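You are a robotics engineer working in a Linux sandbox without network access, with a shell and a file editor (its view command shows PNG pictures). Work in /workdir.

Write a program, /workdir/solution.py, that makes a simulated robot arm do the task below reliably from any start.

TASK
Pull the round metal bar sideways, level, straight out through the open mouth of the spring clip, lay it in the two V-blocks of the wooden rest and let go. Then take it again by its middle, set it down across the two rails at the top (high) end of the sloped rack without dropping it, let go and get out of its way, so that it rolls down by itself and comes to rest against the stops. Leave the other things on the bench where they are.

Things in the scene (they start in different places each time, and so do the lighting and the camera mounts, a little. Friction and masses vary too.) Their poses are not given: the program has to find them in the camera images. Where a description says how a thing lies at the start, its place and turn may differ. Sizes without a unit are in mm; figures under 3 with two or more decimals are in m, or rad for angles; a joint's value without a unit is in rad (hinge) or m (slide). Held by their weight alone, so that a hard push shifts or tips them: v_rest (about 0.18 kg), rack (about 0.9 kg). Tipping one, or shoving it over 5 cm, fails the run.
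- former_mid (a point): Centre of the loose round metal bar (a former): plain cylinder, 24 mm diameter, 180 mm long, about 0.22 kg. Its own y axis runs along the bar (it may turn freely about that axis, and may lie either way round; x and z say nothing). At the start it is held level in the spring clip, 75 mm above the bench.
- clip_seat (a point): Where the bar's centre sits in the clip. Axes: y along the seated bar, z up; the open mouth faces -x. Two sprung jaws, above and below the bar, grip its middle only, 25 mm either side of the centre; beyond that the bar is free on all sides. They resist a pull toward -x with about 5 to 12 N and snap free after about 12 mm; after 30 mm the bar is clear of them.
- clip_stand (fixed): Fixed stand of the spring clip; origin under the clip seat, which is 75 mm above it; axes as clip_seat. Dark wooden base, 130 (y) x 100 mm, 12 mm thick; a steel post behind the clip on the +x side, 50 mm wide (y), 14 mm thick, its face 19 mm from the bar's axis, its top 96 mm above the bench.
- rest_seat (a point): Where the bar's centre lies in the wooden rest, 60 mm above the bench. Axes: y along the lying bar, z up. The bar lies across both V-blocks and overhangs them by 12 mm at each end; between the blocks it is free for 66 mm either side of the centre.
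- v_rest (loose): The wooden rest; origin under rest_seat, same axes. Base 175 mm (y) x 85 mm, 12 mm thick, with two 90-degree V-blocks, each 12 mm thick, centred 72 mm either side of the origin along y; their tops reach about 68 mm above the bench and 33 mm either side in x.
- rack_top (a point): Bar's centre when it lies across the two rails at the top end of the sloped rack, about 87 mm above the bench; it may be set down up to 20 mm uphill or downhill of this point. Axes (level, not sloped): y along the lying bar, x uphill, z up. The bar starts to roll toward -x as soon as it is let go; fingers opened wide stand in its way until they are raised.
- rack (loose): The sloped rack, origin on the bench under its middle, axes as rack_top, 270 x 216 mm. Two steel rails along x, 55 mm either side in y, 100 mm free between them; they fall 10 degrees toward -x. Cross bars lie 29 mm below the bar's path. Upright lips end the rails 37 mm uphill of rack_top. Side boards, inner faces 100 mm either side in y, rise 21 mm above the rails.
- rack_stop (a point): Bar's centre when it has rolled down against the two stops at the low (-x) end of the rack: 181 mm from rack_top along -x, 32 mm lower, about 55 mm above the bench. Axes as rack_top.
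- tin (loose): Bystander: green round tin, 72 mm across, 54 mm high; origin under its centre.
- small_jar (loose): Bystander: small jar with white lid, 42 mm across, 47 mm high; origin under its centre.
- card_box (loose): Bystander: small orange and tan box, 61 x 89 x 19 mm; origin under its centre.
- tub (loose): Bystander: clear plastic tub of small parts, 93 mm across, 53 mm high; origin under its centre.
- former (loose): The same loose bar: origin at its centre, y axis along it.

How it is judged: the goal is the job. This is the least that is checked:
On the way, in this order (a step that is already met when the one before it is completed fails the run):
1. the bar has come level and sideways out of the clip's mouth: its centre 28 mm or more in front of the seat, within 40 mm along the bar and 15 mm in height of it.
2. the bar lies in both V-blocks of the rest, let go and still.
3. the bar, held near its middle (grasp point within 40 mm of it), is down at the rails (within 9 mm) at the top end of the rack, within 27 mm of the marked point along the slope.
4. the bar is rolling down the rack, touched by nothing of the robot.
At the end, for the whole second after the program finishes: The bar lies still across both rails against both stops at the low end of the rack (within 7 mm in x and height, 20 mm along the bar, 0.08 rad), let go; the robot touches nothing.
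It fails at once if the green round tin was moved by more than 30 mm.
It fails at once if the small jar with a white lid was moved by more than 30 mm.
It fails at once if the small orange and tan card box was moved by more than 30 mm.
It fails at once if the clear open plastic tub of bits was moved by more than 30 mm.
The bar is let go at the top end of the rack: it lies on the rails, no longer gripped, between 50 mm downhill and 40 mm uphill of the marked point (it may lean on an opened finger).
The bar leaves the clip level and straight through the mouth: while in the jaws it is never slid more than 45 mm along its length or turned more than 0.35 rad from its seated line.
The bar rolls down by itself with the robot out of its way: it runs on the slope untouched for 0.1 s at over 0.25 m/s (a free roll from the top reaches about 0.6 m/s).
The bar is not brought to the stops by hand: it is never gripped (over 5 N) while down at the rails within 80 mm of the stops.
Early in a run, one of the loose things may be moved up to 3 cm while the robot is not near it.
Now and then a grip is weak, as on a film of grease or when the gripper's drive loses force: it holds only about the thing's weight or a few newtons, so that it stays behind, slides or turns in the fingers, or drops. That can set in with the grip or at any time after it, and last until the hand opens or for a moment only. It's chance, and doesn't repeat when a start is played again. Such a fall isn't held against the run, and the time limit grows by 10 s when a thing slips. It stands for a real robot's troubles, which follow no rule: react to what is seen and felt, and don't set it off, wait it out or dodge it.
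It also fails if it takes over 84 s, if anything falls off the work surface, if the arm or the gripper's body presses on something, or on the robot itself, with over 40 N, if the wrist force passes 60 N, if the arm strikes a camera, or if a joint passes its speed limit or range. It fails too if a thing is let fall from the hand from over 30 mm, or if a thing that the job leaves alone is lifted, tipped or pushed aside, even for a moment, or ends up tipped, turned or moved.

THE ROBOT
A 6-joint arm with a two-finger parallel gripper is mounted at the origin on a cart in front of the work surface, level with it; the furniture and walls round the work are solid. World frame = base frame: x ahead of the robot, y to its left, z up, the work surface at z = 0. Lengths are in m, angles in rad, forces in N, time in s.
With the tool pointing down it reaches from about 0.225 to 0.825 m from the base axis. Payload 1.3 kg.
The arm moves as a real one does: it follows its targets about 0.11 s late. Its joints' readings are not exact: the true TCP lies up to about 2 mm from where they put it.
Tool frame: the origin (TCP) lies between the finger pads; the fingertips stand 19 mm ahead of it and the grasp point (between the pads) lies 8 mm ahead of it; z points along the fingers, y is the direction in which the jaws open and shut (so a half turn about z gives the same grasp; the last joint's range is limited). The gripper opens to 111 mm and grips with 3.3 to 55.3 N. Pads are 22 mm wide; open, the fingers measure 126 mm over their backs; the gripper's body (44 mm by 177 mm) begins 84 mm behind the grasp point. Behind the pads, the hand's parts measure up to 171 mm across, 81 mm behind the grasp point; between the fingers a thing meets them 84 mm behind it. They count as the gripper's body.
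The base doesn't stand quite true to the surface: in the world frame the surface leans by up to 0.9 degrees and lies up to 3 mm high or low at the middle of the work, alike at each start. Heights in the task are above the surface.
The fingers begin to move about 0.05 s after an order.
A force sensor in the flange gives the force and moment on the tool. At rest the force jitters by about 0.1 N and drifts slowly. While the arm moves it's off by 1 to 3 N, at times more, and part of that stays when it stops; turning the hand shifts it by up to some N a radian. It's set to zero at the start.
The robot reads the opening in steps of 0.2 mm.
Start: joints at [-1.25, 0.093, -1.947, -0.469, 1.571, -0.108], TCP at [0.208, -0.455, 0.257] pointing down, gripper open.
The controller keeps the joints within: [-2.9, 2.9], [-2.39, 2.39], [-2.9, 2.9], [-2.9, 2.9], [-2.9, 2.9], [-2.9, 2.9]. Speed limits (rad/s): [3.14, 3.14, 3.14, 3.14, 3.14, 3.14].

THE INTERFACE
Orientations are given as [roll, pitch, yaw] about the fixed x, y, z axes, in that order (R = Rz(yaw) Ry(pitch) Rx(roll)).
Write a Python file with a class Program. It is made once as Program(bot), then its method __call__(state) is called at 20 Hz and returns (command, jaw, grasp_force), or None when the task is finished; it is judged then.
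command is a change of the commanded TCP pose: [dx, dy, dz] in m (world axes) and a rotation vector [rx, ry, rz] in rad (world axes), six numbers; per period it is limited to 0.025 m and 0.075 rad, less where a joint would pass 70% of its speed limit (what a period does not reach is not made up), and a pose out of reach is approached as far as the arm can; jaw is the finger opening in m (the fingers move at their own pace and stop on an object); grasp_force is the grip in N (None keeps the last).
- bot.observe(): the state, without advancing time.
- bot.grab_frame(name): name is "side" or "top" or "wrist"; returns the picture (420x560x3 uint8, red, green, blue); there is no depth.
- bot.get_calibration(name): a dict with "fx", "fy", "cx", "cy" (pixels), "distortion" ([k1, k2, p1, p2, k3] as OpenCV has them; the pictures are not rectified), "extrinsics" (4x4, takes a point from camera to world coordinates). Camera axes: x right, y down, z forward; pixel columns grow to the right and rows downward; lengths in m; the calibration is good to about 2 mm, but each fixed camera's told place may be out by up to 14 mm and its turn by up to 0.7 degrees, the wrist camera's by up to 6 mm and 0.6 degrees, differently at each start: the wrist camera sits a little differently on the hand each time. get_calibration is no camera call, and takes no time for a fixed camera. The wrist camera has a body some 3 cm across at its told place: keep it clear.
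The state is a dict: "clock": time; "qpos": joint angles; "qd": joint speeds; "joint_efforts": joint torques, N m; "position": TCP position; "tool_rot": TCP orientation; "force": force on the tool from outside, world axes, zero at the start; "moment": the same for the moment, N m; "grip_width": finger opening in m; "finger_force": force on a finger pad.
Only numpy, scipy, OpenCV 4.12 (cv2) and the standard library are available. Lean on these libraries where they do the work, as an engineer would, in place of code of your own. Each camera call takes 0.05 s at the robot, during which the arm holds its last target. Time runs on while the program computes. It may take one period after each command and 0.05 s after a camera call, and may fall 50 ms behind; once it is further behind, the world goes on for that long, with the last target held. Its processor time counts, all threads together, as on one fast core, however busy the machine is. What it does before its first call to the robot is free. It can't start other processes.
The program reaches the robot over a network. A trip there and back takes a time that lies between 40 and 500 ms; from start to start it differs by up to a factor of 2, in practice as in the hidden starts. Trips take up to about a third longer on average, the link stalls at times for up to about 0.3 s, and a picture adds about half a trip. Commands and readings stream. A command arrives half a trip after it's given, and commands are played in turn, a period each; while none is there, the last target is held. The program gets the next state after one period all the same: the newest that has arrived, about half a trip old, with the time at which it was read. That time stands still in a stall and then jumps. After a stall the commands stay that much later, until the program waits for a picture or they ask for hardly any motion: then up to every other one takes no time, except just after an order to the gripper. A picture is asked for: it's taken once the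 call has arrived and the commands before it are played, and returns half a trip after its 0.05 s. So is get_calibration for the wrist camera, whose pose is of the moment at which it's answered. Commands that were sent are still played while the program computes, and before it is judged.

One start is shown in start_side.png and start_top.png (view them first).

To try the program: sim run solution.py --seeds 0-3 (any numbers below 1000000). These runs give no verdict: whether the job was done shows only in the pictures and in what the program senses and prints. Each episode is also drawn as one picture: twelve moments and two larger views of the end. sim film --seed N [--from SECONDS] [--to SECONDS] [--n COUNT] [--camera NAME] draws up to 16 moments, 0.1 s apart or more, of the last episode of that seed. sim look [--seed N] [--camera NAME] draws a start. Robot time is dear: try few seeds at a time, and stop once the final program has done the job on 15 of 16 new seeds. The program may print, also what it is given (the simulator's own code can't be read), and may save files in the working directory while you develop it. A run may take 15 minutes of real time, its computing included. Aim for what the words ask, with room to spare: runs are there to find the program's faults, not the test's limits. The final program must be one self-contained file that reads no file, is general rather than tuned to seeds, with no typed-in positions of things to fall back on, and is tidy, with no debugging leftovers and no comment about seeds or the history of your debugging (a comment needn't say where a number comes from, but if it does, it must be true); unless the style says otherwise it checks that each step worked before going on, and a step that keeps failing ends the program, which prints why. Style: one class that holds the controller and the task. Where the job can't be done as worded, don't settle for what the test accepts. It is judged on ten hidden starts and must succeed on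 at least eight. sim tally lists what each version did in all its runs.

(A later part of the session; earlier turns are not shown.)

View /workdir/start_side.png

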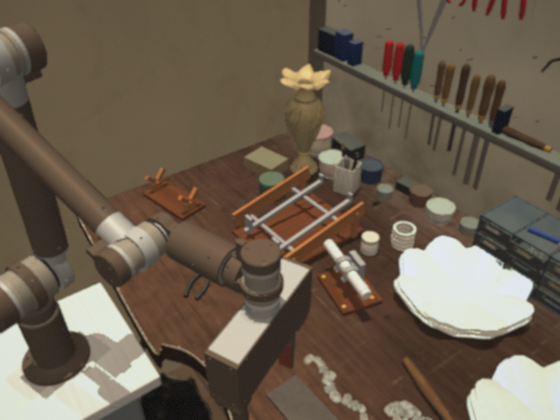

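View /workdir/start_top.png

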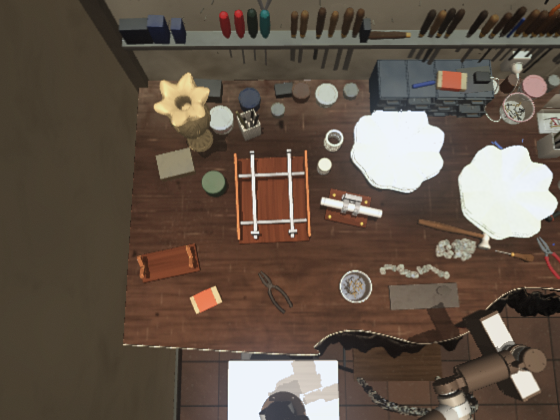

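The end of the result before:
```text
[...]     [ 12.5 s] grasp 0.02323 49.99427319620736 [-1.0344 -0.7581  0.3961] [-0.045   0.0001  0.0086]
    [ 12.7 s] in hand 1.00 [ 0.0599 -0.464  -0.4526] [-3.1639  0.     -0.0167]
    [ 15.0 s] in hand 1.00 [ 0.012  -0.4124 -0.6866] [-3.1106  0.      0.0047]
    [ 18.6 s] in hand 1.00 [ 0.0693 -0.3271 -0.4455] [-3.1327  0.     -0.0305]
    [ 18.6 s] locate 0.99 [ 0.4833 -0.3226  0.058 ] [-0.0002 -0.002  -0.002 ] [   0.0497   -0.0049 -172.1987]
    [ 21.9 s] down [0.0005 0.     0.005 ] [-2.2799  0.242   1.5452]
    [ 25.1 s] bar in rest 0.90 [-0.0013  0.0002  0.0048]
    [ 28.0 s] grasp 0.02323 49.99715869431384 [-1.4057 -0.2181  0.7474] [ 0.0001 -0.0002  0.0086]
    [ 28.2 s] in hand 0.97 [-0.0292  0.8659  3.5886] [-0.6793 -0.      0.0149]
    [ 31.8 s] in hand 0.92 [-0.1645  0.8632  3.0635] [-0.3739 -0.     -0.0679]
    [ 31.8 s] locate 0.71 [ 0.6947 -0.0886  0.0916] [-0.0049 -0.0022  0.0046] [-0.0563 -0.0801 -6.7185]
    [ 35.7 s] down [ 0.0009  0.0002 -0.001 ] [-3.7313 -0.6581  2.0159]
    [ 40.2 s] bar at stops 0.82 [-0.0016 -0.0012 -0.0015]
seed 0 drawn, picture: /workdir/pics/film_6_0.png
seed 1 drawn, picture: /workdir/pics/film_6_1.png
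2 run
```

View /workdir/pics/film_6_0.png

```bash
cd /workdir; cat > frames.py <<'E'
import pickle,sys,cv2,numpy as np
L,F=pickle.load(open(sys.argv[1],'rb'))
I=[]
for n,im,c,st in F[int(sys.argv[2]) if len(sys.argv)>2 else 0:][:16]:
    im=im[...,::-1].copy(); cv2.putText(im,'%.1f'%st['clock'],(5,20),0,.7,(0,255,0),2); I.append(im)
while len(I)%4: I.append(I[0]*0)
cv2.imwrite('m.png',np.vstack([np.hstack(I[i:i+4]) for i in range(0,len(I),4)]))
E
cat > trace.py <<'E'
import pickle,sys,numpy as np
from scipy.spatial.transform import Rotation as R
np.set_printoptions(precision=1,suppress=True,linewidth=200,floatmode='fixed',sign=' ')
L,F=pickle.load(open(sys.argv[1],'rb')); a,b=map(float,sys.argv[2:4]); k=int(sys.argv[4]) if len(sys.argv)>4 else 1
for st,T,j,s in L[::k]:
    if a<=st['clock']<=b: print('%.2f'%st['clock'],T[:3,3]*1e3,(st['position']-T[:3,3])*1e3,R.from_matrix(R.from_euler('xyz',st['tool_rot']).as_matrix()@T[:3,:3].T).as_rotvec()*1e3,'F',st['force'],'M',st['moment']*100,'w %.1f %.1f qd %.3f'%(st['grip_width']*1e3,st['finger_force'],abs(st['qd']).max()),j,s)
E
python3 frames.py d/r516_302.pkl; python3 trace.py d/r516_302.pkl 6.5 23 2
```

View /workdir/m.png

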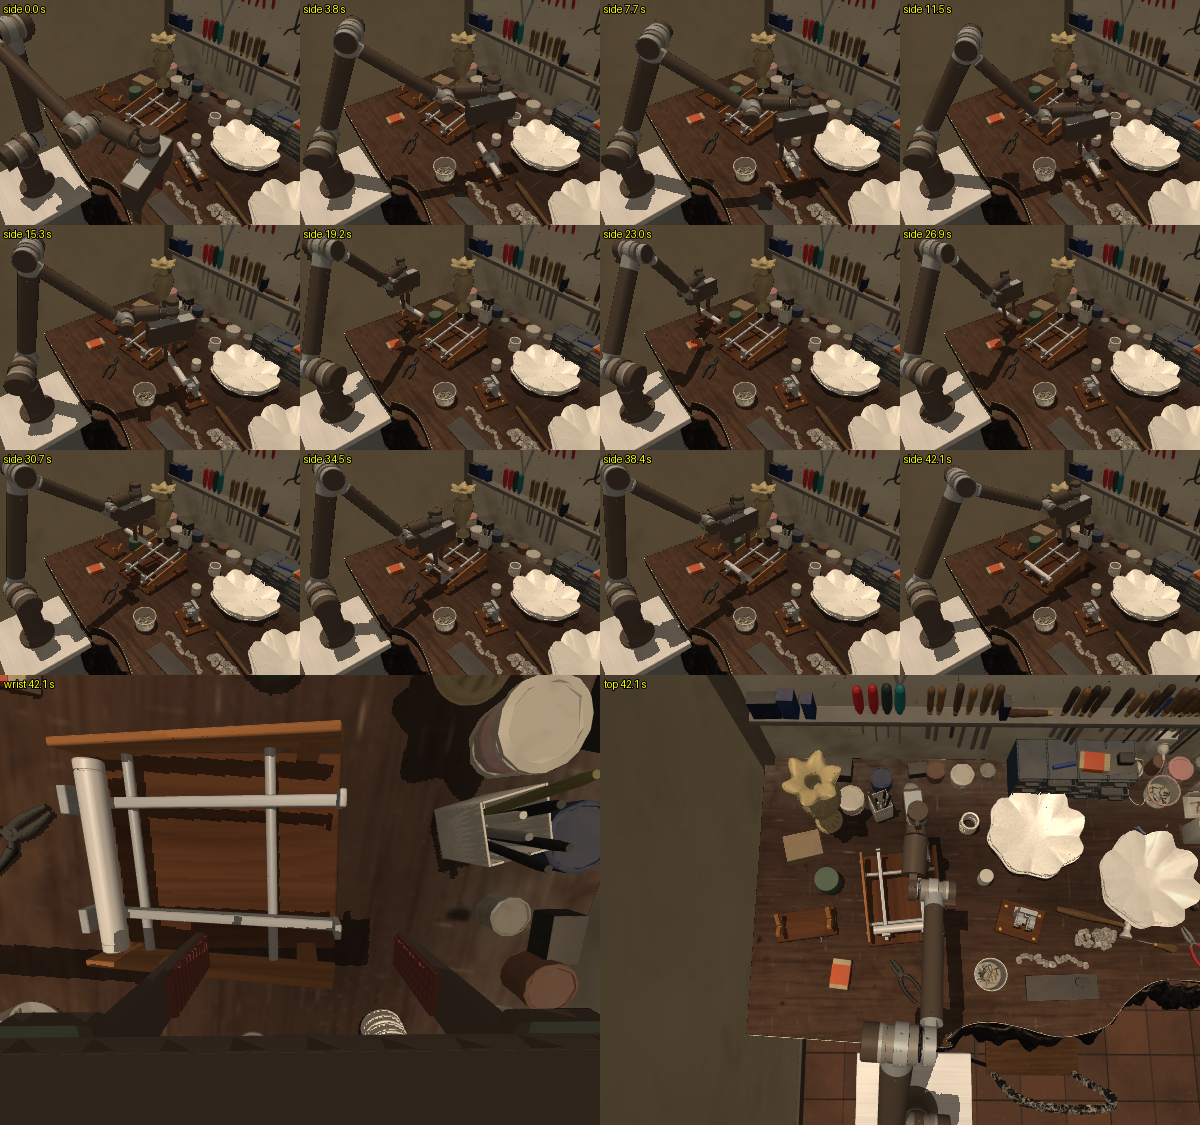

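```text
6.57 [ 504.0 -337.1  170.0] [ 2.1  3.6  1.3] [  -2.6   -4.1 -146.6] F [-8.7 -9.6 -0.5] M [-28.2  28.5   9.8] w 111.1 0.0 qd 0.812 0.111 50.0
6.67 [ 503.6 -338.3  170.0] [ 1.9  3.0  1.2] [  -2.7   -4.1 -122.9] F [-7.2 -9.5 -0.3] M [-29.8  26.6   9.6] w 111.1 0.0 qd 0.714 0.111 50.0
6.77 [ 503.2 -339.3  170.0] [ 1.7  2.4  1.2] [ -2.7  -4.0 -98.1] F [ -7.8 -10.2  -0.5] M [-32.1  25.4  11.7] w 111.1 0.0 qd 0.612 0.111 50.0
6.87 [ 503.0 -339.9  170.0] [ 1.5  1.7  1.2] [ -2.8  -4.0 -72.5] F [-7.5 -9.9  0.3] M [-32.9  27.0  12.3] w 111.1 0.0 qd 0.503 0.111 50.0
6.97 [ 502.9 -340.3  170.0] [ 1.2  1.1  1.2] [ -2.8  -3.9 -46.3] F [ -7.5 -10.6  -0.1] M [-35.4  24.1  12.7] w 111.1 0.0 qd 0.391 0.111 50.0
7.07 [ 502.8 -340.5  170.0] [ 1.0  0.5  1.2] [ -2.9  -3.8 -20.1] F [ -7.4 -10.7   0.0] M [-34.7  23.9  12.0] w 111.1 0.0 qd 0.205 0.111 50.0
7.17 [ 502.8 -340.5  170.0] [ 0.5  0.2  1.0] [-1.9 -2.5 -3.7] F [ -7.1 -10.4   0.5] M [-35.6  23.8  12.5] w 111.1 0.0 qd 0.125 0.111 50.0
7.26 [ 502.8 -340.5  170.0] [ 0.3  0.1  0.8] [-1.2 -1.7  3.0] F [ -7.0 -10.6  -0.3] M [-34.3  22.3  11.8] w 111.1 0.0 qd 0.035 0.111 50.0
7.36 [ 502.8 -340.5  170.0] [ 0.1  0.1  0.7] [-0.9 -1.0  3.8] F [ -6.8 -10.9  -0.3] M [-33.7  23.1  13.1] w 111.1 0.0 qd 0.006 0.111 50.0
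7.47 [ 502.8 -340.5  170.0] [ 0.0  0.2  0.6] [-0.6 -0.6  3.9] F [ -6.8 -11.0  -0.2] M [-37.0  23.0  13.2] w 111.1 0.0 qd 0.003 0.111 50.0
7.57 [ 502.8 -340.5  170.0] [-0.0  0.2  0.6] [-0.4 -0.4  2.8] F [ -6.7 -10.8  -0.1] M [-35.8  23.5  12.0] w 111.1 0.0 qd 0.006 0.111 50.0
7.67 [ 502.8 -340.5  170.0] [-0.0  0.3  0.5] [-0.3 -0.2  2.0] F [ -6.7 -10.7  -0.5] M [-35.6  22.7  11.3] w 111.1 0.0 qd 0.006 0.111 50.0
7.77 [ 502.8 -340.5  170.0] [-0.1  0.3  0.5] [-0.2 -0.1  1.3] F [ -6.6 -10.7  -0.2] M [-35.7  22.1  12.5] w 111.1 0.0 qd 0.006 0.111 50.0
8.28 [ 503.9 -335.7  167.5] [-1.2 -4.5  3.0] [ 0.0 -0.2 -2.7] F [ -6.7 -10.7  -0.3] M [-34.1  21.5  13.3] w 111.1 0.0 qd 0.001 0.052 50.0
8.38 [ 507.1 -322.5  160.4] [ -4.4 -17.7  10.1] [  0.1  -1.1 -11.0] F [ -6.8 -10.6  -0.2] M [-34.4  23.2  12.9] w 110.7 0.0 qd 0.006 0.052 50.0
8.47 [ 511.5 -303.8  150.4] [ -8.7 -36.4  20.1] [ -0.3  -3.0 -24.8] F [ -7.1 -10.8  -0.2] M [-34.3  24.4  12.2] w 101.2 0.0 qd 0.112 0.052 50.0
8.58 [ 516.2 -284.1  139.9] [-15.0 -55.8  27.7] [-20.0   1.3 -42.7] F [ -9.4 -15.2   0.3] M [-74.5  48.4  12.5] w 84.6 0.0 qd 0.559 0.052 50.0
8.68 [ 520.1 -267.6  131.1] [-12.8 -49.5  25.0] [ -7.8   0.4 -36.2] F [ -7.3 -11.8  -1.0] M [-35.9  26.4  13.3] w 68.9 0.0 qd 0.385 0.052 50.0
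8.78 [ 522.3 -258.4  126.2] [ -7.2 -34.7  19.4] [  0.4  -4.2 -23.6] F [ -5.4 -11.1  -0.0] M [-37.1  23.6  12.7] w 55.1 0.0 qd 0.367 0.052 50.0
8.88 [ 522.6 -257.2  125.1] [ -1.3 -14.0  10.7] [ 6.1 -5.3 -7.4] F [-5.9 -8.8 -0.8] M [-13.8  11.7  12.9] w 52.3 0.0 qd 0.278 0.052 50.0
8.98 [ 522.6 -257.2  122.1] [ 0.1 -3.5  6.9] [ 1.7 -0.7 -0.7] F [ -7.4 -11.5   0.3] M [-34.4  25.4  11.7] w 52.1 0.0 qd 0.138 0.052 50.0
9.08 [ 522.6 -257.2  116.6] [ 0.9  0.7  9.9] [ 1.2 -1.3  1.6] F [ -7.6 -11.4   0.1] M [-35.2  24.5  13.4] w 51.9 0.0 qd 0.079 0.052 50.0
9.18 [ 522.6 -257.2  109.4] [  0.8   0.0  15.2] [-1.0 -2.3  0.2] F [ -7.0 -11.5   0.6] M [-37.5  22.7  12.2] w 51.9 0.0 qd 0.100 0.052 50.0
9.28 [ 522.6 -257.2  101.6] [  0.5   0.3  18.1] [-0.4 -1.5  0.2] F [ -6.8 -11.3   0.5] M [-36.4  21.6  13.3] w 51.9 0.0 qd 0.158 0.052 50.0
9.38 [ 522.6 -257.2   94.4] [  0.3   0.4  18.4] [-0.0 -0.8  0.2] F [ -6.9 -11.3   0.2] M [-36.9  22.1  11.9] w 51.9 0.0 qd 0.195 0.052 50.0
9.45 [ 522.6 -257.2   88.9] [  0.1   0.5  18.7] [ 0.2 -0.2  0.2] F [ -6.9 -11.2   0.5] M [-38.5  25.4  11.7] w 51.9 0.0 qd 0.207 0.052 50.0
9.58 [ 522.6 -257.2   85.9] [-0.2  0.6 11.5] [ 0.9  1.1  0.1] F [ -6.7 -11.3  -0.1] M [-36.7  23.5  13.8] w 51.9 0.0 qd 0.119 0.052 50.0
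9.68 [ 522.6 -257.2   85.5] [ 0.2  0.4  8.1] [-0.0 -0.6  0.2] F [ -6.5 -11.7   0.6] M [-40.1  20.7  12.3] w 51.9 0.0 qd 0.150 0.052 50.0
9.78 [ 522.6 -257.2   85.5] [-0.1  0.5  3.5] [ 0.4  0.4 -0.0] F [ -7.1 -11.4  -0.2] M [-35.0  24.9  13.1] w 51.9 0.0 qd 0.087 0.052 50.0
9.88 [ 522.6 -257.2   85.5] [-0.2  0.5  0.9] [ 0.6  0.7  0.0] F [ -7.0 -11.4  -0.1] M [-35.1  22.7  13.1] w 51.9 0.0 qd 0.041 0.052 50.0
9.98 [ 522.6 -257.2   85.5] [ 0.0  0.4  0.6] [-0.2 -0.2  0.1] F [ -7.0 -11.3   0.3] M [-37.0  23.0  12.1] w 51.9 0.0 qd 0.008 0.052 50.0
10.08 [ 522.6 -257.2   85.5] [ 0.1  0.3  0.7] [-0.4 -0.3 -0.0] F [ -7.0 -11.3   0.3] M [-38.5  22.5  13.5] w 51.9 0.0 qd 0.002 0.052 50.0
10.18 [ 522.6 -257.2   85.5] [ 0.0  0.3  0.7] [-0.3 -0.3  0.0] F [ -7.0 -11.4   0.2] M [-36.6  21.8  13.7] w 51.9 0.0 qd 0.002 0.052 50.0
10.28 [ 522.6 -257.2   85.5] [ 0.1  0.3  0.7] [-0.3 -0.3  0.0] F [ -6.8 -11.2   0.4] M [-37.1  23.9  12.4] w 51.9 0.0 qd 0.001 0.052 50.0
10.38 [ 522.6 -257.2   85.5] [ 0.1  0.3  0.7] [-0.3 -0.3  0.0] F [ -7.1 -11.4   0.4] M [-38.4  22.5  12.0] w 51.9 0.0 qd 0.003 0.0 10.0
10.48 [ 522.6 -257.2   85.5] [ 0.1  0.3  0.7] [-0.3 -0.4  0.1] F [ -6.8 -11.4   0.4] M [-35.9  24.4  12.1] w 51.9 0.0 qd 0.002 0.0 10.0
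10.58 [ 522.6 -257.2   85.5] [ 0.1  0.3  0.7] [-0.3 -0.4  0.1] F [ -6.9 -11.4   0.3] M [-37.2  23.5  13.4] w 47.7 0.0 qd 0.001 0.0 10.0
10.68 [ 522.6 -257.2   85.5] [ 0.0  0.3  0.7] [-0.3 -0.3  0.0] F [ -6.8 -11.3   0.4] M [-37.5  23.7  14.8] w 33.5 0.0 qd 0.002 0.0 10.0
10.78 [ 522.6 -257.2   85.5] [ 0.1  0.4  0.7] [-0.2 -0.5  0.4] F [ -7.1 -11.6   0.5] M [-36.9  21.5  13.0] w 23.6 10.0 qd 0.023 0.0 10.0
10.88 [ 522.6 -257.2   85.5] [ 0.1  0.4  0.7] [-0.2 -0.5  0.4] F [ -7.0 -11.2   0.7] M [-35.0  23.4  13.1] w 23.6 10.0 qd 0.008 0.0 10.0
10.97 [ 522.6 -257.2   85.5] [ 0.1  0.4  0.7] [-0.2 -0.5  0.4] F [ -7.0 -11.5   0.5] M [-34.8  23.0  12.9] w 23.6 10.0 qd 0.003 0.0 50.0
11.08 [ 522.6 -257.2   85.5] [ 0.1  0.4  0.7] [-0.2 -0.5  0.4] F [ -6.3 -11.8  -0.3] M [-38.6  16.5  13.0] w 23.2 50.2 qd 0.027 0.0 50.0
11.18 [ 522.6 -257.2   85.5] [ 0.1  0.4  0.7] [-0.2 -0.5  0.4] F [ -7.0 -11.2   0.3] M [-35.5  23.1  13.0] w 23.2 50.0 qd 0.003 0.0 50.0
11.28 [ 522.5 -257.1   85.5] [ 0.2  0.3  0.7] [-0.2 -0.5  0.4] F [ -7.0 -11.4   0.3] M [-34.0  25.1  12.8] w 23.2 50.0 qd 0.002 0.0 50.0
11.65 [ 521.5 -256.8   85.5] [ 1.1  0.1  0.6] [-0.3 -0.5  1.7] F [ -6.7 -11.3   0.5] M [-40.5  16.7  13.5] w 23.2 50.0 qd 0.002 0.0 50.0
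11.76 [ 519.5 -256.2   85.5] [ 3.1 -0.5  0.6] [-0.3 -0.4  1.7] F [ -6.6 -11.4   0.4] M [-42.3  17.1  15.2] w 23.2 50.0 qd 0.003 0.0 50.0
11.86 [ 516.7 -255.4   85.5] [ 5.6 -1.2  0.5] [-0.9 -0.9  2.2] F [ -5.7 -11.8   1.3] M [-52.3  -0.6  18.2] w 23.2 50.0 qd 0.047 0.0 50.0
11.96 [ 513.2 -254.3   85.6] [ 8.8 -2.0  0.3] [-2.2 -2.8  4.1] F [ -3.5 -12.8   2.3] M [-70.7 -34.4  26.5] w 23.2 50.0 qd 0.069 0.0 50.0
12.06 [ 509.0 -253.1   85.6] [11.9 -2.7  0.1] [-1.9 -5.9  6.2] F [ -1.1 -13.2   3.4] M [-86.8 -80.6  41.3] w 23.2 50.0 qd 0.092 0.0 50.0
12.16 [ 504.5 -251.8   85.6] [12.6 -2.5 -0.4] [-0.7 -3.6  3.8] F [ -3.2 -12.0   3.9] M [-58.7 -39.9  28.6] w 23.2 50.0 qd 0.148 0.0 50.0
12.26 [ 499.9 -250.4   85.6] [ 7.5 -1.5 -5.4] [  4.1  15.3 -12.3] F [-8.7 -9.0  0.8] M [-18.6  53.4  11.8] w 23.2 50.0 qd 0.627 0.0 50.0
12.36 [ 495.3 -249.0   85.6] [ 5.4 -3.0 -6.3] [  2.7  19.8 -14.0] F [-8.4 -9.9 -1.3] M [-15.4  56.5   6.2] w 23.2 50.0 qd 0.131 0.0 50.0
12.46 [ 491.0 -247.7   85.7] [ 7.6 -4.4 -3.4] [ 11.0   3.8 -12.6] F [ -6.5 -10.2  -1.7] M [-18.6   6.9  13.9] w 23.2 50.0 qd 0.205 0.0 50.0
12.56 [ 487.1 -246.5   85.7] [ 6.5 -6.4 -1.7] [-2.2  7.6 -9.0] F [ -7.1 -11.0  -1.9] M [-33.4  22.7  11.8] w 23.2 50.0 qd 0.146 0.0 50.0
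12.66 [ 483.9 -245.6   85.7] [ 7.6 -2.8 -0.8] [ 5.2  0.6 -4.8] F [ -6.8 -11.9  -1.7] M [-35.8  23.7  13.0] w 23.2 50.0 qd 0.150 0.0 50.0
12.75 [ 481.5 -244.9   85.7] [ 7.4 -0.9 -0.2] [ 4.0 -0.4 -0.7] F [ -7.4 -11.6  -1.5] M [-32.9  21.0  13.0] w 23.2 50.0 qd 0.121 0.0 50.0
12.86 [ 480.0 -244.4   85.7] [ 5.6  0.4  0.2] [ 2.6 -0.7  1.5] F [ -7.0 -11.4  -2.1] M [-29.6  20.6  12.6] w 23.2 50.0 qd 0.098 0.0 50.0
12.96 [ 479.5 -244.3   85.7] [ 3.3  0.7  0.4] [ 1.5 -0.5  1.4] F [ -6.6 -11.6  -1.6] M [-31.2  19.7  13.4] w 23.2 50.0 qd 0.073 0.0 50.0
13.06 [ 479.5 -244.3   85.7] [ 1.4  0.8  0.5] [ 1.1 -0.4  1.0] F [ -6.6 -11.3  -1.9] M [-27.6  20.0  13.1] w 23.2 50.0 qd 0.042 0.0 50.0
13.16 [ 479.5 -244.3   85.7] [ 0.3  0.7  0.5] [ 0.6 -0.3  0.5] F [ -6.7 -11.3  -1.8] M [-29.3  19.9  10.7] w 23.2 50.0 qd 0.014 0.0 50.0
13.26 [ 479.5 -244.3   85.7] [ 0.1  0.5  0.5] [ 0.4 -0.3  0.2] F [ -6.6 -11.3  -2.0] M [-29.1  18.9  12.9] w 23.2 50.0 qd 0.004 0.0 50.0
13.36 [ 479.5 -244.3   85.7] [-0.0  0.4  0.5] [ 0.2 -0.2  0.0] F [ -6.9 -11.3  -1.9] M [-28.5  19.7  13.4] w 23.2 50.0 qd 0.002 0.0 50.0
13.46 [ 479.5 -244.3   85.7] [-0.0  0.3  0.6] [ 0.1 -0.3 -0.0] F [ -6.9 -11.2  -1.9] M [-27.4  19.7  13.5] w 23.2 50.0 qd 0.002 0.0 50.0
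13.56 [ 479.5 -244.3   85.7] [-0.1  0.3  0.5] [ 0.1 -0.1 -0.1] F [ -7.0 -11.4  -1.8] M [-27.4  21.0  13.9] w 23.2 50.0 qd 0.002 0.0 50.0
13.66 [ 479.5 -244.3   85.7] [-0.1  0.3  0.5] [ 0.1 -0.1 -0.1] F [ -6.7 -11.4  -1.9] M [-28.8  19.0  13.5] w 23.2 50.0 qd 0.001 0.0 50.0
14.03 [ 479.5 -244.3   89.9] [-0.1  0.2 -3.7] [-0.0 -0.0 -0.1] F [ -7.0 -11.2  -1.8] M [-29.4  19.2  12.7] w 23.2 50.0 qd 0.002 0.0 50.0
14.13 [ 479.5 -244.3  101.6] [ -0.1   0.2 -15.3] [ 0.0 -0.0 -0.1] F [ -6.7 -11.3  -2.0] M [-29.3  18.1  12.4] w 23.2 50.0 qd 0.005 0.0 50.0
14.23 [ 479.5 -244.3  118.5] [ -0.4   0.4 -30.0] [-0.3 -0.8  0.0] F [ -6.7 -11.5  -2.3] M [-31.4  15.0  13.4] w 23.2 50.0 qd 0.156 0.0 50.0
14.33 [ 479.5 -244.3  137.2] [ -3.3   2.2 -42.4] [ 4.3  6.6  0.3] F [ -7.3 -11.0  -2.9] M [-25.8  22.2  13.7] w 23.2 50.0 qd 0.382 0.0 50.0
14.43 [ 479.5 -244.3  154.1] [ -3.5   2.3 -44.7] [ 4.2  6.5  0.4] F [ -7.1 -11.1  -3.5] M [-30.8  20.0  13.0] w 23.2 50.0 qd 0.495 0.0 50.0
14.53 [ 479.5 -244.3  165.8] [ -2.8   2.0 -37.9] [ 2.9  4.4  0.4] F [ -6.6 -10.9  -1.7] M [-29.6  19.6  14.1] w 23.2 50.0 qd 0.553 0.0 50.0
14.63 [ 479.5 -244.3  170.0] [ -2.5   1.8 -24.2] [ 1.9  2.9  0.5] F [ -6.9 -11.6  -2.2] M [-29.9  19.6  12.7] w 23.2 50.0 qd 0.483 0.0 50.0
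14.73 [ 479.7 -242.5  170.0] [ -2.4  -0.3 -10.1] [ 0.8  1.4 -1.2] F [ -7.1 -11.6  -1.2] M [-30.4  19.4  14.8] w 23.2 50.0 qd 0.320 0.0 50.0
14.83 [ 480.1 -237.0  170.0] [-2.5 -5.8 -2.7] [ 0.6  1.0 -6.0] F [ -7.3 -11.3  -1.7] M [-29.3  19.4  13.5] w 23.2 50.0 qd 0.126 0.0 50.0
14.93 [ 480.8 -228.1  170.0] [ -3.4 -14.7  -1.2] [  1.4   2.4 -14.1] F [ -6.7 -11.5  -2.2] M [-30.0  17.8  12.8] w 23.2 50.0 qd 0.031 0.0 50.0
15.03 [ 481.9 -215.8  170.0] [ -4.4 -26.5  -0.2] [  0.2   1.7 -27.9] F [ -7.2 -12.1  -2.3] M [-29.8  21.1  13.3] w 23.2 50.0 qd 0.073 0.0 50.0
15.13 [ 483.2 -200.4  170.0] [ -3.9 -37.3   2.5] [-11.8   3.0 -34.6] F [ -8.1 -12.1  -1.5] M [-38.1  17.4  13.2] w 23.2 50.0 qd 0.173 0.0 50.0
15.23 [ 484.7 -181.9  170.0] [ -2.5 -40.1   1.9] [  3.9  -3.6 -38.7] F [ -5.8 -10.6  -2.7] M [-17.0  10.2  14.0] w 23.2 50.0 qd 0.271 0.0 50.0
15.33 [ 486.5 -160.8  170.0] [ -3.3 -46.1   1.3] [  1.4  -1.2 -42.9] F [ -7.5 -11.9  -2.8] M [-37.1  23.0  13.2] w 23.2 50.0 qd 0.293 0.0 50.0
15.43 [ 488.4 -137.4  170.0] [ -3.8 -51.3   1.1] [  1.5  -0.8 -46.9] F [ -6.4 -12.1  -2.2] M [-34.0  21.6  12.2] w 23.2 50.0 qd 0.349 0.0 50.0
15.53 [ 490.6 -111.9  170.0] [ -4.2 -56.5   1.1] [  1.3  -0.6 -51.3] F [ -7.1 -12.5  -2.2] M [-32.7  19.9  13.8] w 23.2 50.0 qd 0.397 0.0 50.0
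15.63 [492.8 -84.8 170.0] [ -4.5 -60.9   1.2] [  1.0  -0.6 -55.0] F [ -6.0 -12.5  -2.0] M [-32.8  21.5  13.0] w 23.2 50.0 qd 0.445 0.0 50.0
15.73 [495.2 -56.5 170.0] [ -4.8 -64.4   1.3] [  0.8  -0.5 -58.1] F [ -5.2 -12.1  -1.5] M [-33.8  18.8  14.0] w 23.2 50.0 qd 0.495 0.0 50.0
15.82 [497.6 -27.5 170.0] [ -5.2 -69.3   1.4] [  0.5  -0.5 -62.3] F [ -6.0 -12.1  -1.9] M [-34.0  21.7  13.8] w 23.2 50.0 qd 0.532 0.0 50.0
15.93 [ 500.1    1.9  170.0] [ -5.1 -68.7   1.4] [  0.4  -0.5 -61.6] F [ -6.0 -12.4  -2.5] M [-32.2  19.3  13.5] w 23.2 50.0 qd 0.566 0.0 50.0
16.03 [ 502.5   31.2  170.0] [ -5.1 -69.1   1.4] [  0.6  -0.5 -62.0] F [ -5.2 -12.7  -1.6] M [-32.6  17.2  12.6] w 23.2 50.0 qd 0.586 0.0 50.0
16.13 [ 504.9   59.9  170.0] [ -6.1 -68.4   1.4] [  0.7  -0.4 -61.4] F [ -5.1 -12.6  -2.7] M [-32.0  16.2  15.4] w 23.2 50.0 qd 0.593 0.0 50.0
16.23 [ 507.2   87.7  170.0] [ -8.5 -66.6   1.6] [  0.9  -0.3 -60.2] F [ -6.3 -12.9  -3.0] M [-31.1  25.4  13.3] w 23.2 50.0 qd 0.590 0.0 50.0
16.33 [ 509.4  114.0  170.0] [ -7.9 -64.2   3.1] [  0.9  -5.5 -58.1] F [ -4.9 -12.8  -1.7] M [-34.1  17.1  12.6] w 23.2 50.0 qd 0.567 0.0 50.0
16.40 [ 511.5  138.5  170.0] [ -8.3 -70.0   3.5] [  1.2  -6.1 -63.1] F [ -6.7 -13.6  -1.4] M [-32.3  17.4  13.9] w 23.2 50.0 qd 0.549 0.0 50.0
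16.53 [ 513.3  160.8  170.0] [ -7.6 -56.3   3.5] [  2.3  -6.0 -49.1] F [ -4.9 -11.7  -1.5] M [-29.8  10.4  12.9] w 23.2 50.0 qd 0.490 0.0 50.0
16.62 [ 515.0  180.6  170.0] [ -9.3 -57.2   3.4] [  6.8  -4.2 -47.0] F [ -5.8 -10.9  -2.5] M [-5.2 25.0 11.6] w 23.2 50.0 qd 0.348 0.0 50.0
16.73 [ 516.4  197.6  170.0] [ -6.0 -63.5   2.9] [-15.5  -7.5 -58.2] F [ -4.0 -15.8  -1.6] M [-77.5   7.1  11.7] w 23.2 50.0 qd 0.412 0.0 50.0
16.83 [ 517.6  211.5  170.0] [ -6.5 -49.3   3.1] [  3.7  -4.2 -46.3] F [ -4.5 -12.1  -1.9] M [-25.7  16.9  12.7] w 23.2 50.0 qd 0.492 0.0 50.0
16.93 [ 518.4  222.2  170.0] [ -7.6 -35.8   3.0] [  7.8  -2.7 -30.7] F [ -4.6 -11.3  -2.5] M [-1.2 24.3 11.5] w 23.2 50.0 qd 0.356 0.0 50.0
17.03 [ 519.0  229.3  170.0] [ -6.0 -28.3   2.9] [  2.8  -3.6 -23.5] F [ -5.0 -13.5  -0.8] M [-36.1  14.9  11.7] w 23.2 50.0 qd 0.240 0.0 50.0
17.13 [ 519.3  232.9  170.0] [ -4.4 -18.4   2.3] [  2.4  -2.5 -14.7] F [ -4.7 -12.8  -0.9] M [-34.8  16.1  13.7] w 23.2 50.0 qd 0.207 0.0 50.0
17.23 [ 519.4  233.4  170.0] [-2.8 -9.1  1.5] [ 1.5 -1.3 -6.8] F [ -4.4 -13.6  -1.9] M [-34.6  15.8  13.1] w 23.2 50.0 qd 0.143 0.0 50.0
17.33 [ 519.4  233.4  170.0] [-1.5 -3.0  0.9] [ 1.0 -0.5 -2.2] F [ -4.6 -13.0  -2.3] M [-31.9  15.5  14.0] w 23.2 50.0 qd 0.087 0.0 50.0
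17.43 [ 519.4  233.4  170.0] [-0.7 -0.2  0.7] [ 0.6 -0.2 -0.2] F [ -4.7 -13.5  -2.3] M [-34.7  16.7  14.2] w 23.2 50.0 qd 0.034 0.0 50.0
17.53 [ 519.4  233.4  170.0] [-0.3  0.0  0.5] [-0.2 -0.1 -0.4] F [ -4.7 -13.7  -2.6] M [-37.1  16.2  13.6] w 23.2 50.0 qd 0.007 0.0 50.0
17.63 [ 519.4  233.4  170.0] [-0.0 -0.2  0.4] [-0.2  0.1 -1.0] F [ -4.9 -13.4  -2.5] M [-36.0  18.6  13.4] w 23.2 50.0 qd 0.007 0.0 50.0
17.73 [ 519.4  233.4  170.0] [ 0.2 -0.6  0.4] [-0.2  0.0 -1.9] F [ -5.0 -13.3  -2.4] M [-34.5  18.0  14.1] w 23.2 50.0 qd 0.011 0.0 50.0
17.83 [ 519.4  233.4  170.0] [ 0.5 -1.2  0.5] [-0.3 -0.0 -2.9] F [ -5.0 -13.0  -2.2] M [-35.8  18.3  13.5] w 23.2 50.0 qd 0.011 0.0 50.0
17.93 [ 519.3  234.0  169.7] [ 0.8 -2.4  0.8] [-0.2 -0.0 -4.1] F [ -4.8 -12.9  -1.9] M [-35.1  17.9  14.1] w 23.2 50.0 qd 0.014 0.0 50.0
18.32 [ 518.7  238.7  167.5] [ 0.9 -5.9  3.0] [-0.0 -0.1 -1.9] F [ -4.7 -13.6  -2.0] M [-36.8  17.3  13.4] w 23.2 50.0 qd 0.011 0.0 50.0
18.42 [ 517.6  247.8  163.3] [  1.9 -14.3   7.2] [-0.6 -0.3 -0.9] F [ -4.8 -13.9  -1.6] M [-41.4  16.2  13.6] w 23.2 50.0 qd 0.040 0.0 50.0
18.52 [ 515.9  260.6  157.3] [  2.6 -23.9  11.2] [-1.6  2.5 -1.4] F [ -4.8 -13.9  -1.6] M [-40.3  17.2  12.3] w 23.2 50.0 qd 0.098 0.0 50.0
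18.62 [ 514.0  276.1  150.1] [  3.5 -31.8  14.7] [-1.6  2.6 -1.3] F [ -5.0 -13.1  -1.8] M [-39.0  17.1  12.4] w 23.2 50.0 qd 0.168 0.0 50.0
18.72 [ 511.8  293.2  142.1] [  4.6 -37.2  17.7] [-0.9  1.2 -1.0] F [ -4.5 -13.6  -1.6] M [-38.8  16.9  12.8] w 23.2 50.0 qd 0.227 0.0 50.0
18.81 [ 509.6  310.6  133.9] [  5.0 -41.3  19.6] [-0.8  1.2 -0.6] F [ -3.9 -12.3  -1.4] M [-37.9  16.0  13.2] w 23.2 50.0 qd 0.264 0.0 50.0
18.92 [ 507.5  327.1  126.2] [  4.8 -39.7  19.0] [-0.6  1.0 -0.1] F [ -4.0 -13.1  -1.7] M [-37.7  16.8  13.7] w 23.2 50.0 qd 0.285 0.0 50.0
19.02 [ 505.7  341.4  119.5] [  4.3 -36.6  17.6] [-0.3  1.0  0.3] F [ -4.5 -14.1  -2.4] M [-34.8  14.1  15.4] w 23.2 50.0 qd 0.280 0.0 50.0
19.11 [ 504.3  352.4  114.4] [  3.7 -32.1  15.5] [-0.1  0.9  0.5] F [ -5.0 -13.6  -1.9] M [-33.5  16.1  15.4] w 23.2 50.0 qd 0.258 0.0 50.0
19.22 [ 503.4  359.3  111.1] [  2.4 -22.5  11.1] [-0.1  0.9  1.0] F [ -5.1 -12.8  -1.1] M [-32.2  16.9  11.6] w 23.2 50.0 qd 0.221 0.0 50.0
19.32 [ 503.1  361.7  110.0] [  0.8 -12.2   6.5] [-0.0  0.8  2.2] F [ -4.9 -13.6  -2.3] M [-32.6  17.3  14.0] w 23.2 50.0 qd 0.176 0.0 50.0
19.42 [ 503.1  361.7  108.4] [-1.5 -2.2  4.3] [-0.0  0.7  5.5] F [ -4.4 -13.0  -2.3] M [-32.5  15.6  14.6] w 23.2 50.0 qd 0.142 0.0 50.0
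19.52 [ 503.1  361.7  103.7] [-3.7  4.3  7.0] [ 2.9  2.3  8.9] F [ -5.4 -11.6  -1.8] M [-15.4  26.9  12.9] w 23.2 50.0 qd 0.036 0.0 50.0
19.62 [ 503.1  361.7   96.9] [-0.9  1.9 13.1] [ 1.3 -1.0  2.8] F [ -4.5 -12.7  -1.7] M [-33.7  18.0  13.5] w 23.2 50.0 qd 0.061 0.0 50.0
19.72 [ 503.1  361.7   89.0] [ 2.5 -0.7 18.3] [ 1.6 -3.6 -3.6] F [ -4.9 -13.8  -1.6] M [-38.6  15.6  12.9] w 23.2 50.0 qd 0.124 0.0 50.0
19.82 [ 503.1  361.7   81.5] [ 4.4 -0.3 21.5] [ -2.7 -11.3  -2.0] F [ -4.6 -13.8  -1.1] M [-39.9  12.1  13.9] w 23.2 50.0 qd 0.197 0.0 50.0
19.92 [ 503.1  361.7   75.6] [  3.2   0.8  19.4] [ 2.5 -6.4 -2.6] F [ -4.4 -14.0  -1.4] M [-40.7  13.4  13.3] w 23.2 50.0 qd 0.173 0.0 50.0
20.02 [ 503.1  361.7   72.4] [ 2.1 -0.3 13.3] [ 1.2 -1.9 -3.5] F [ -4.6 -13.3  -2.7] M [-39.4  14.5  12.8] w 23.2 50.0 qd 0.181 0.0 50.0
20.12 [ 503.1  361.7   72.0] [ 1.3 -0.2  6.8] [ 1.9 -0.1 -3.3] F [ -4.6 -13.3  -1.9] M [-36.1  16.2  13.7] w 23.2 50.0 qd 0.129 0.0 50.0
20.22 [ 503.1  361.7   72.0] [ 1.0 -0.7  2.2] [ 1.1  0.8 -3.7] F [ -5.0 -13.3  -2.0] M [-34.3  18.5  13.8] w 23.2 50.0 qd 0.067 0.0 50.0
20.31 [ 503.1  361.7   72.0] [ 0.9 -0.7  0.9] [ 0.9  0.3 -3.5] F [ -4.7 -12.9  -2.1] M [-34.1  18.5  13.4] w 23.2 50.0 qd 0.025 0.0 50.0
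20.41 [ 503.1  361.7   72.0] [ 0.8 -0.2  1.0] [ 1.1 -0.8 -2.1] F [ -4.6 -13.1  -1.8] M [-36.6  14.0  14.7] w 23.2 50.0 qd 0.008 0.0 50.0
20.51 [ 503.1  361.7   72.0] [ 0.4  0.0  0.8] [ 0.7 -0.5 -1.4] F [ -4.4 -13.3  -2.1] M [-35.1  16.4  13.6] w 23.2 50.0 qd 0.005 0.0 50.0
20.62 [ 503.1  361.7   72.0] [ 0.1  0.3  0.8] [ 0.6 -0.5 -0.6] F [ -4.2 -13.3  -2.1] M [-35.6  14.2  12.5] w 23.2 50.0 qd 0.007 0.0 50.0
20.72 [ 503.1  361.7   72.0] [-0.0  0.4  0.7] [ 0.4 -0.3 -0.2] F [ -4.3 -13.3  -2.0] M [-36.3  15.5  13.1] w 23.2 50.0 qd 0.003 0.0 50.0
20.82 [ 503.1  361.7   71.6] [-0.0  0.4  1.1] [ 0.3 -0.4 -0.1] F [ -4.2 -13.2  -1.9] M [-34.8  15.7  11.5] w 23.2 50.0 qd 0.002 0.0 50.0
20.92 [ 503.1  361.7   70.8] [-0.1  0.4  1.9] [ 0.3 -0.4  0.1] F [ -4.5 -13.1  -2.0] M [-34.9  16.2  13.4] w 23.2 50.0 qd 0.004 0.0 50.0
21.02 [ 503.1  361.7   70.0] [-0.1  0.4  2.6] [ 0.2 -0.4  0.1] F [ -4.6 -13.2  -1.6] M [-36.0  17.2  11.8] w 23.2 50.0 qd 0.012 0.0 50.0
21.12 [ 503.1  361.7   69.2] [-0.2  0.3  2.3] [-0.2  0.2  0.2] F [ -4.4 -13.1  -2.1] M [-35.4  16.5  13.2] w 23.2 50.0 qd 0.019 0.0 50.0
21.22 [ 503.1  361.7   68.4] [-0.2  0.3  2.2] [-0.1  0.4  0.2] F [ -4.1 -13.3  -1.5] M [-33.7  17.4  14.1] w 23.2 50.0 qd 0.022 0.0 50.0
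21.32 [ 503.1  361.7   67.6] [-0.2  0.3  2.3] [-0.2  0.2  0.2] F [ -4.7 -12.8  -2.0] M [-34.3  15.5  11.1] w 23.2 50.0 qd 0.021 0.0 50.0
21.42 [ 503.1  361.7   66.8] [-0.1  0.3  2.4] [-0.2 -0.2  0.3] F [ -4.4 -12.8  -1.3] M [-35.4  13.5  11.7] w 23.2 50.0 qd 0.026 0.0 50.0
21.52 [ 503.1  361.7   66.0] [ 0.3  0.4  2.8] [ 0.2 -1.5 -0.5] F [ -4.4 -13.0  -1.0] M [-37.7  11.8  13.1] w 23.2 50.0 qd 0.026 0.0 50.0
21.62 [ 503.1  361.7   65.2] [ 0.5  0.5  3.1] [ 0.3 -2.3 -0.9] F [ -4.3 -12.8  -0.7] M [-39.4  10.7  10.1] w 23.2 50.0 qd 0.022 0.0 50.0
21.72 [ 503.1  361.7   64.8] [ 0.6  0.5  3.3] [ 0.5 -3.3 -0.9] F [ -5.8 -13.8   2.1] M [-60.2  42.7   7.5] w 23.2 50.0 qd 0.027 0.0 50.0
21.82 [ 503.1  361.7   64.8] [ 1.0  0.8  3.3] [ 1.4 -5.1 -1.0] F [ -5.8 -13.7   4.1] M [-61.7  48.1   5.8] w 23.2 50.0 qd 0.028 0.0 50.0
21.92 [ 503.1  361.7   64.8] [ 1.4  0.9  3.2] [ 2.1 -6.3 -0.9] F [ -6.6 -14.1   6.2] M [-64.9  53.4   3.5] w 23.2 50.0 qd 0.010 0.0 50.0
22.01 [ 503.1  361.7   64.8] [ 1.5  1.0  3.2] [ 2.2 -6.6 -0.9] F [ -6.6 -14.0   6.2] M [-65.9  55.7   5.3] w 23.2 50.0 qd 0.001 0.0 50.0
22.12 [ 503.1  361.7   64.8] [ 1.5  1.0  3.2] [ 2.3 -6.7 -0.9] F [ -6.5 -14.2   6.1] M [-65.9  54.7   4.9] w 23.2 50.0 qd 0.001 0.0 50.0
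22.22 [ 503.1  361.7   64.8] [ 1.5  1.0  3.2] [ 2.2 -6.7 -0.8] F [ -6.6 -14.1   6.1] M [-65.1  54.8   4.1] w 23.2 50.0 qd 0.001 0.0 50.0
22.32 [ 503.1  361.7   64.8] [ 1.5  1.0  3.2] [ 2.2 -6.7 -0.8] F [ -6.6 -14.0   6.1] M [-66.4  54.2   4.3] w 23.2 50.0 qd 0.002 0.0 50.0
22.42 [ 503.1  361.7   64.8] [ 1.5  1.0  3.2] [ 2.2 -6.7 -0.9] F [ -6.6 -14.1   6.1] M [-65.4  53.7   3.8] w 23.2 50.0 qd 0.002 0.052 50.0
22.52 [ 503.1  361.7   64.8] [ 1.5  1.0  3.2] [ 2.2 -6.7 -0.9] F [ -6.7 -13.9   6.1] M [-66.2  54.3   4.1] w 23.2 50.0 qd 0.002 0.052 50.0
22.62 [ 503.1  361.7   64.8] [ 0.9  0.7  1.8] [ 0.8 -3.8  4.7] F [ -5.0 -13.0   0.6] M [-39.8  11.7  14.7] w 27.5 0.0 qd 0.054 0.052 50.0
22.72 [ 503.1  361.7   64.8] [-0.3 -0.3 -0.3] [-2.7 -0.4  4.3] F [ -4.5 -13.3  -0.1] M [-42.8  15.1  13.6] w 41.6 0.0 qd 0.038 0.052 50.0
22.82 [ 503.1  361.7   64.8] [-0.3 -0.2 -0.4] [-2.1  0.2  2.8] F [ -4.2 -12.7  -0.5] M [-43.9  16.1  11.3] w 50.7 0.0 qd 0.011 0.052 50.0
22.92 [ 503.1  361.7   64.8] [-0.2  0.0 -0.1] [-1.1 -0.3  1.9] F [ -4.4 -12.9   0.3] M [-40.9  15.6  14.0] w 51.9 0.0 qd 0.008 0.052 50.0
```

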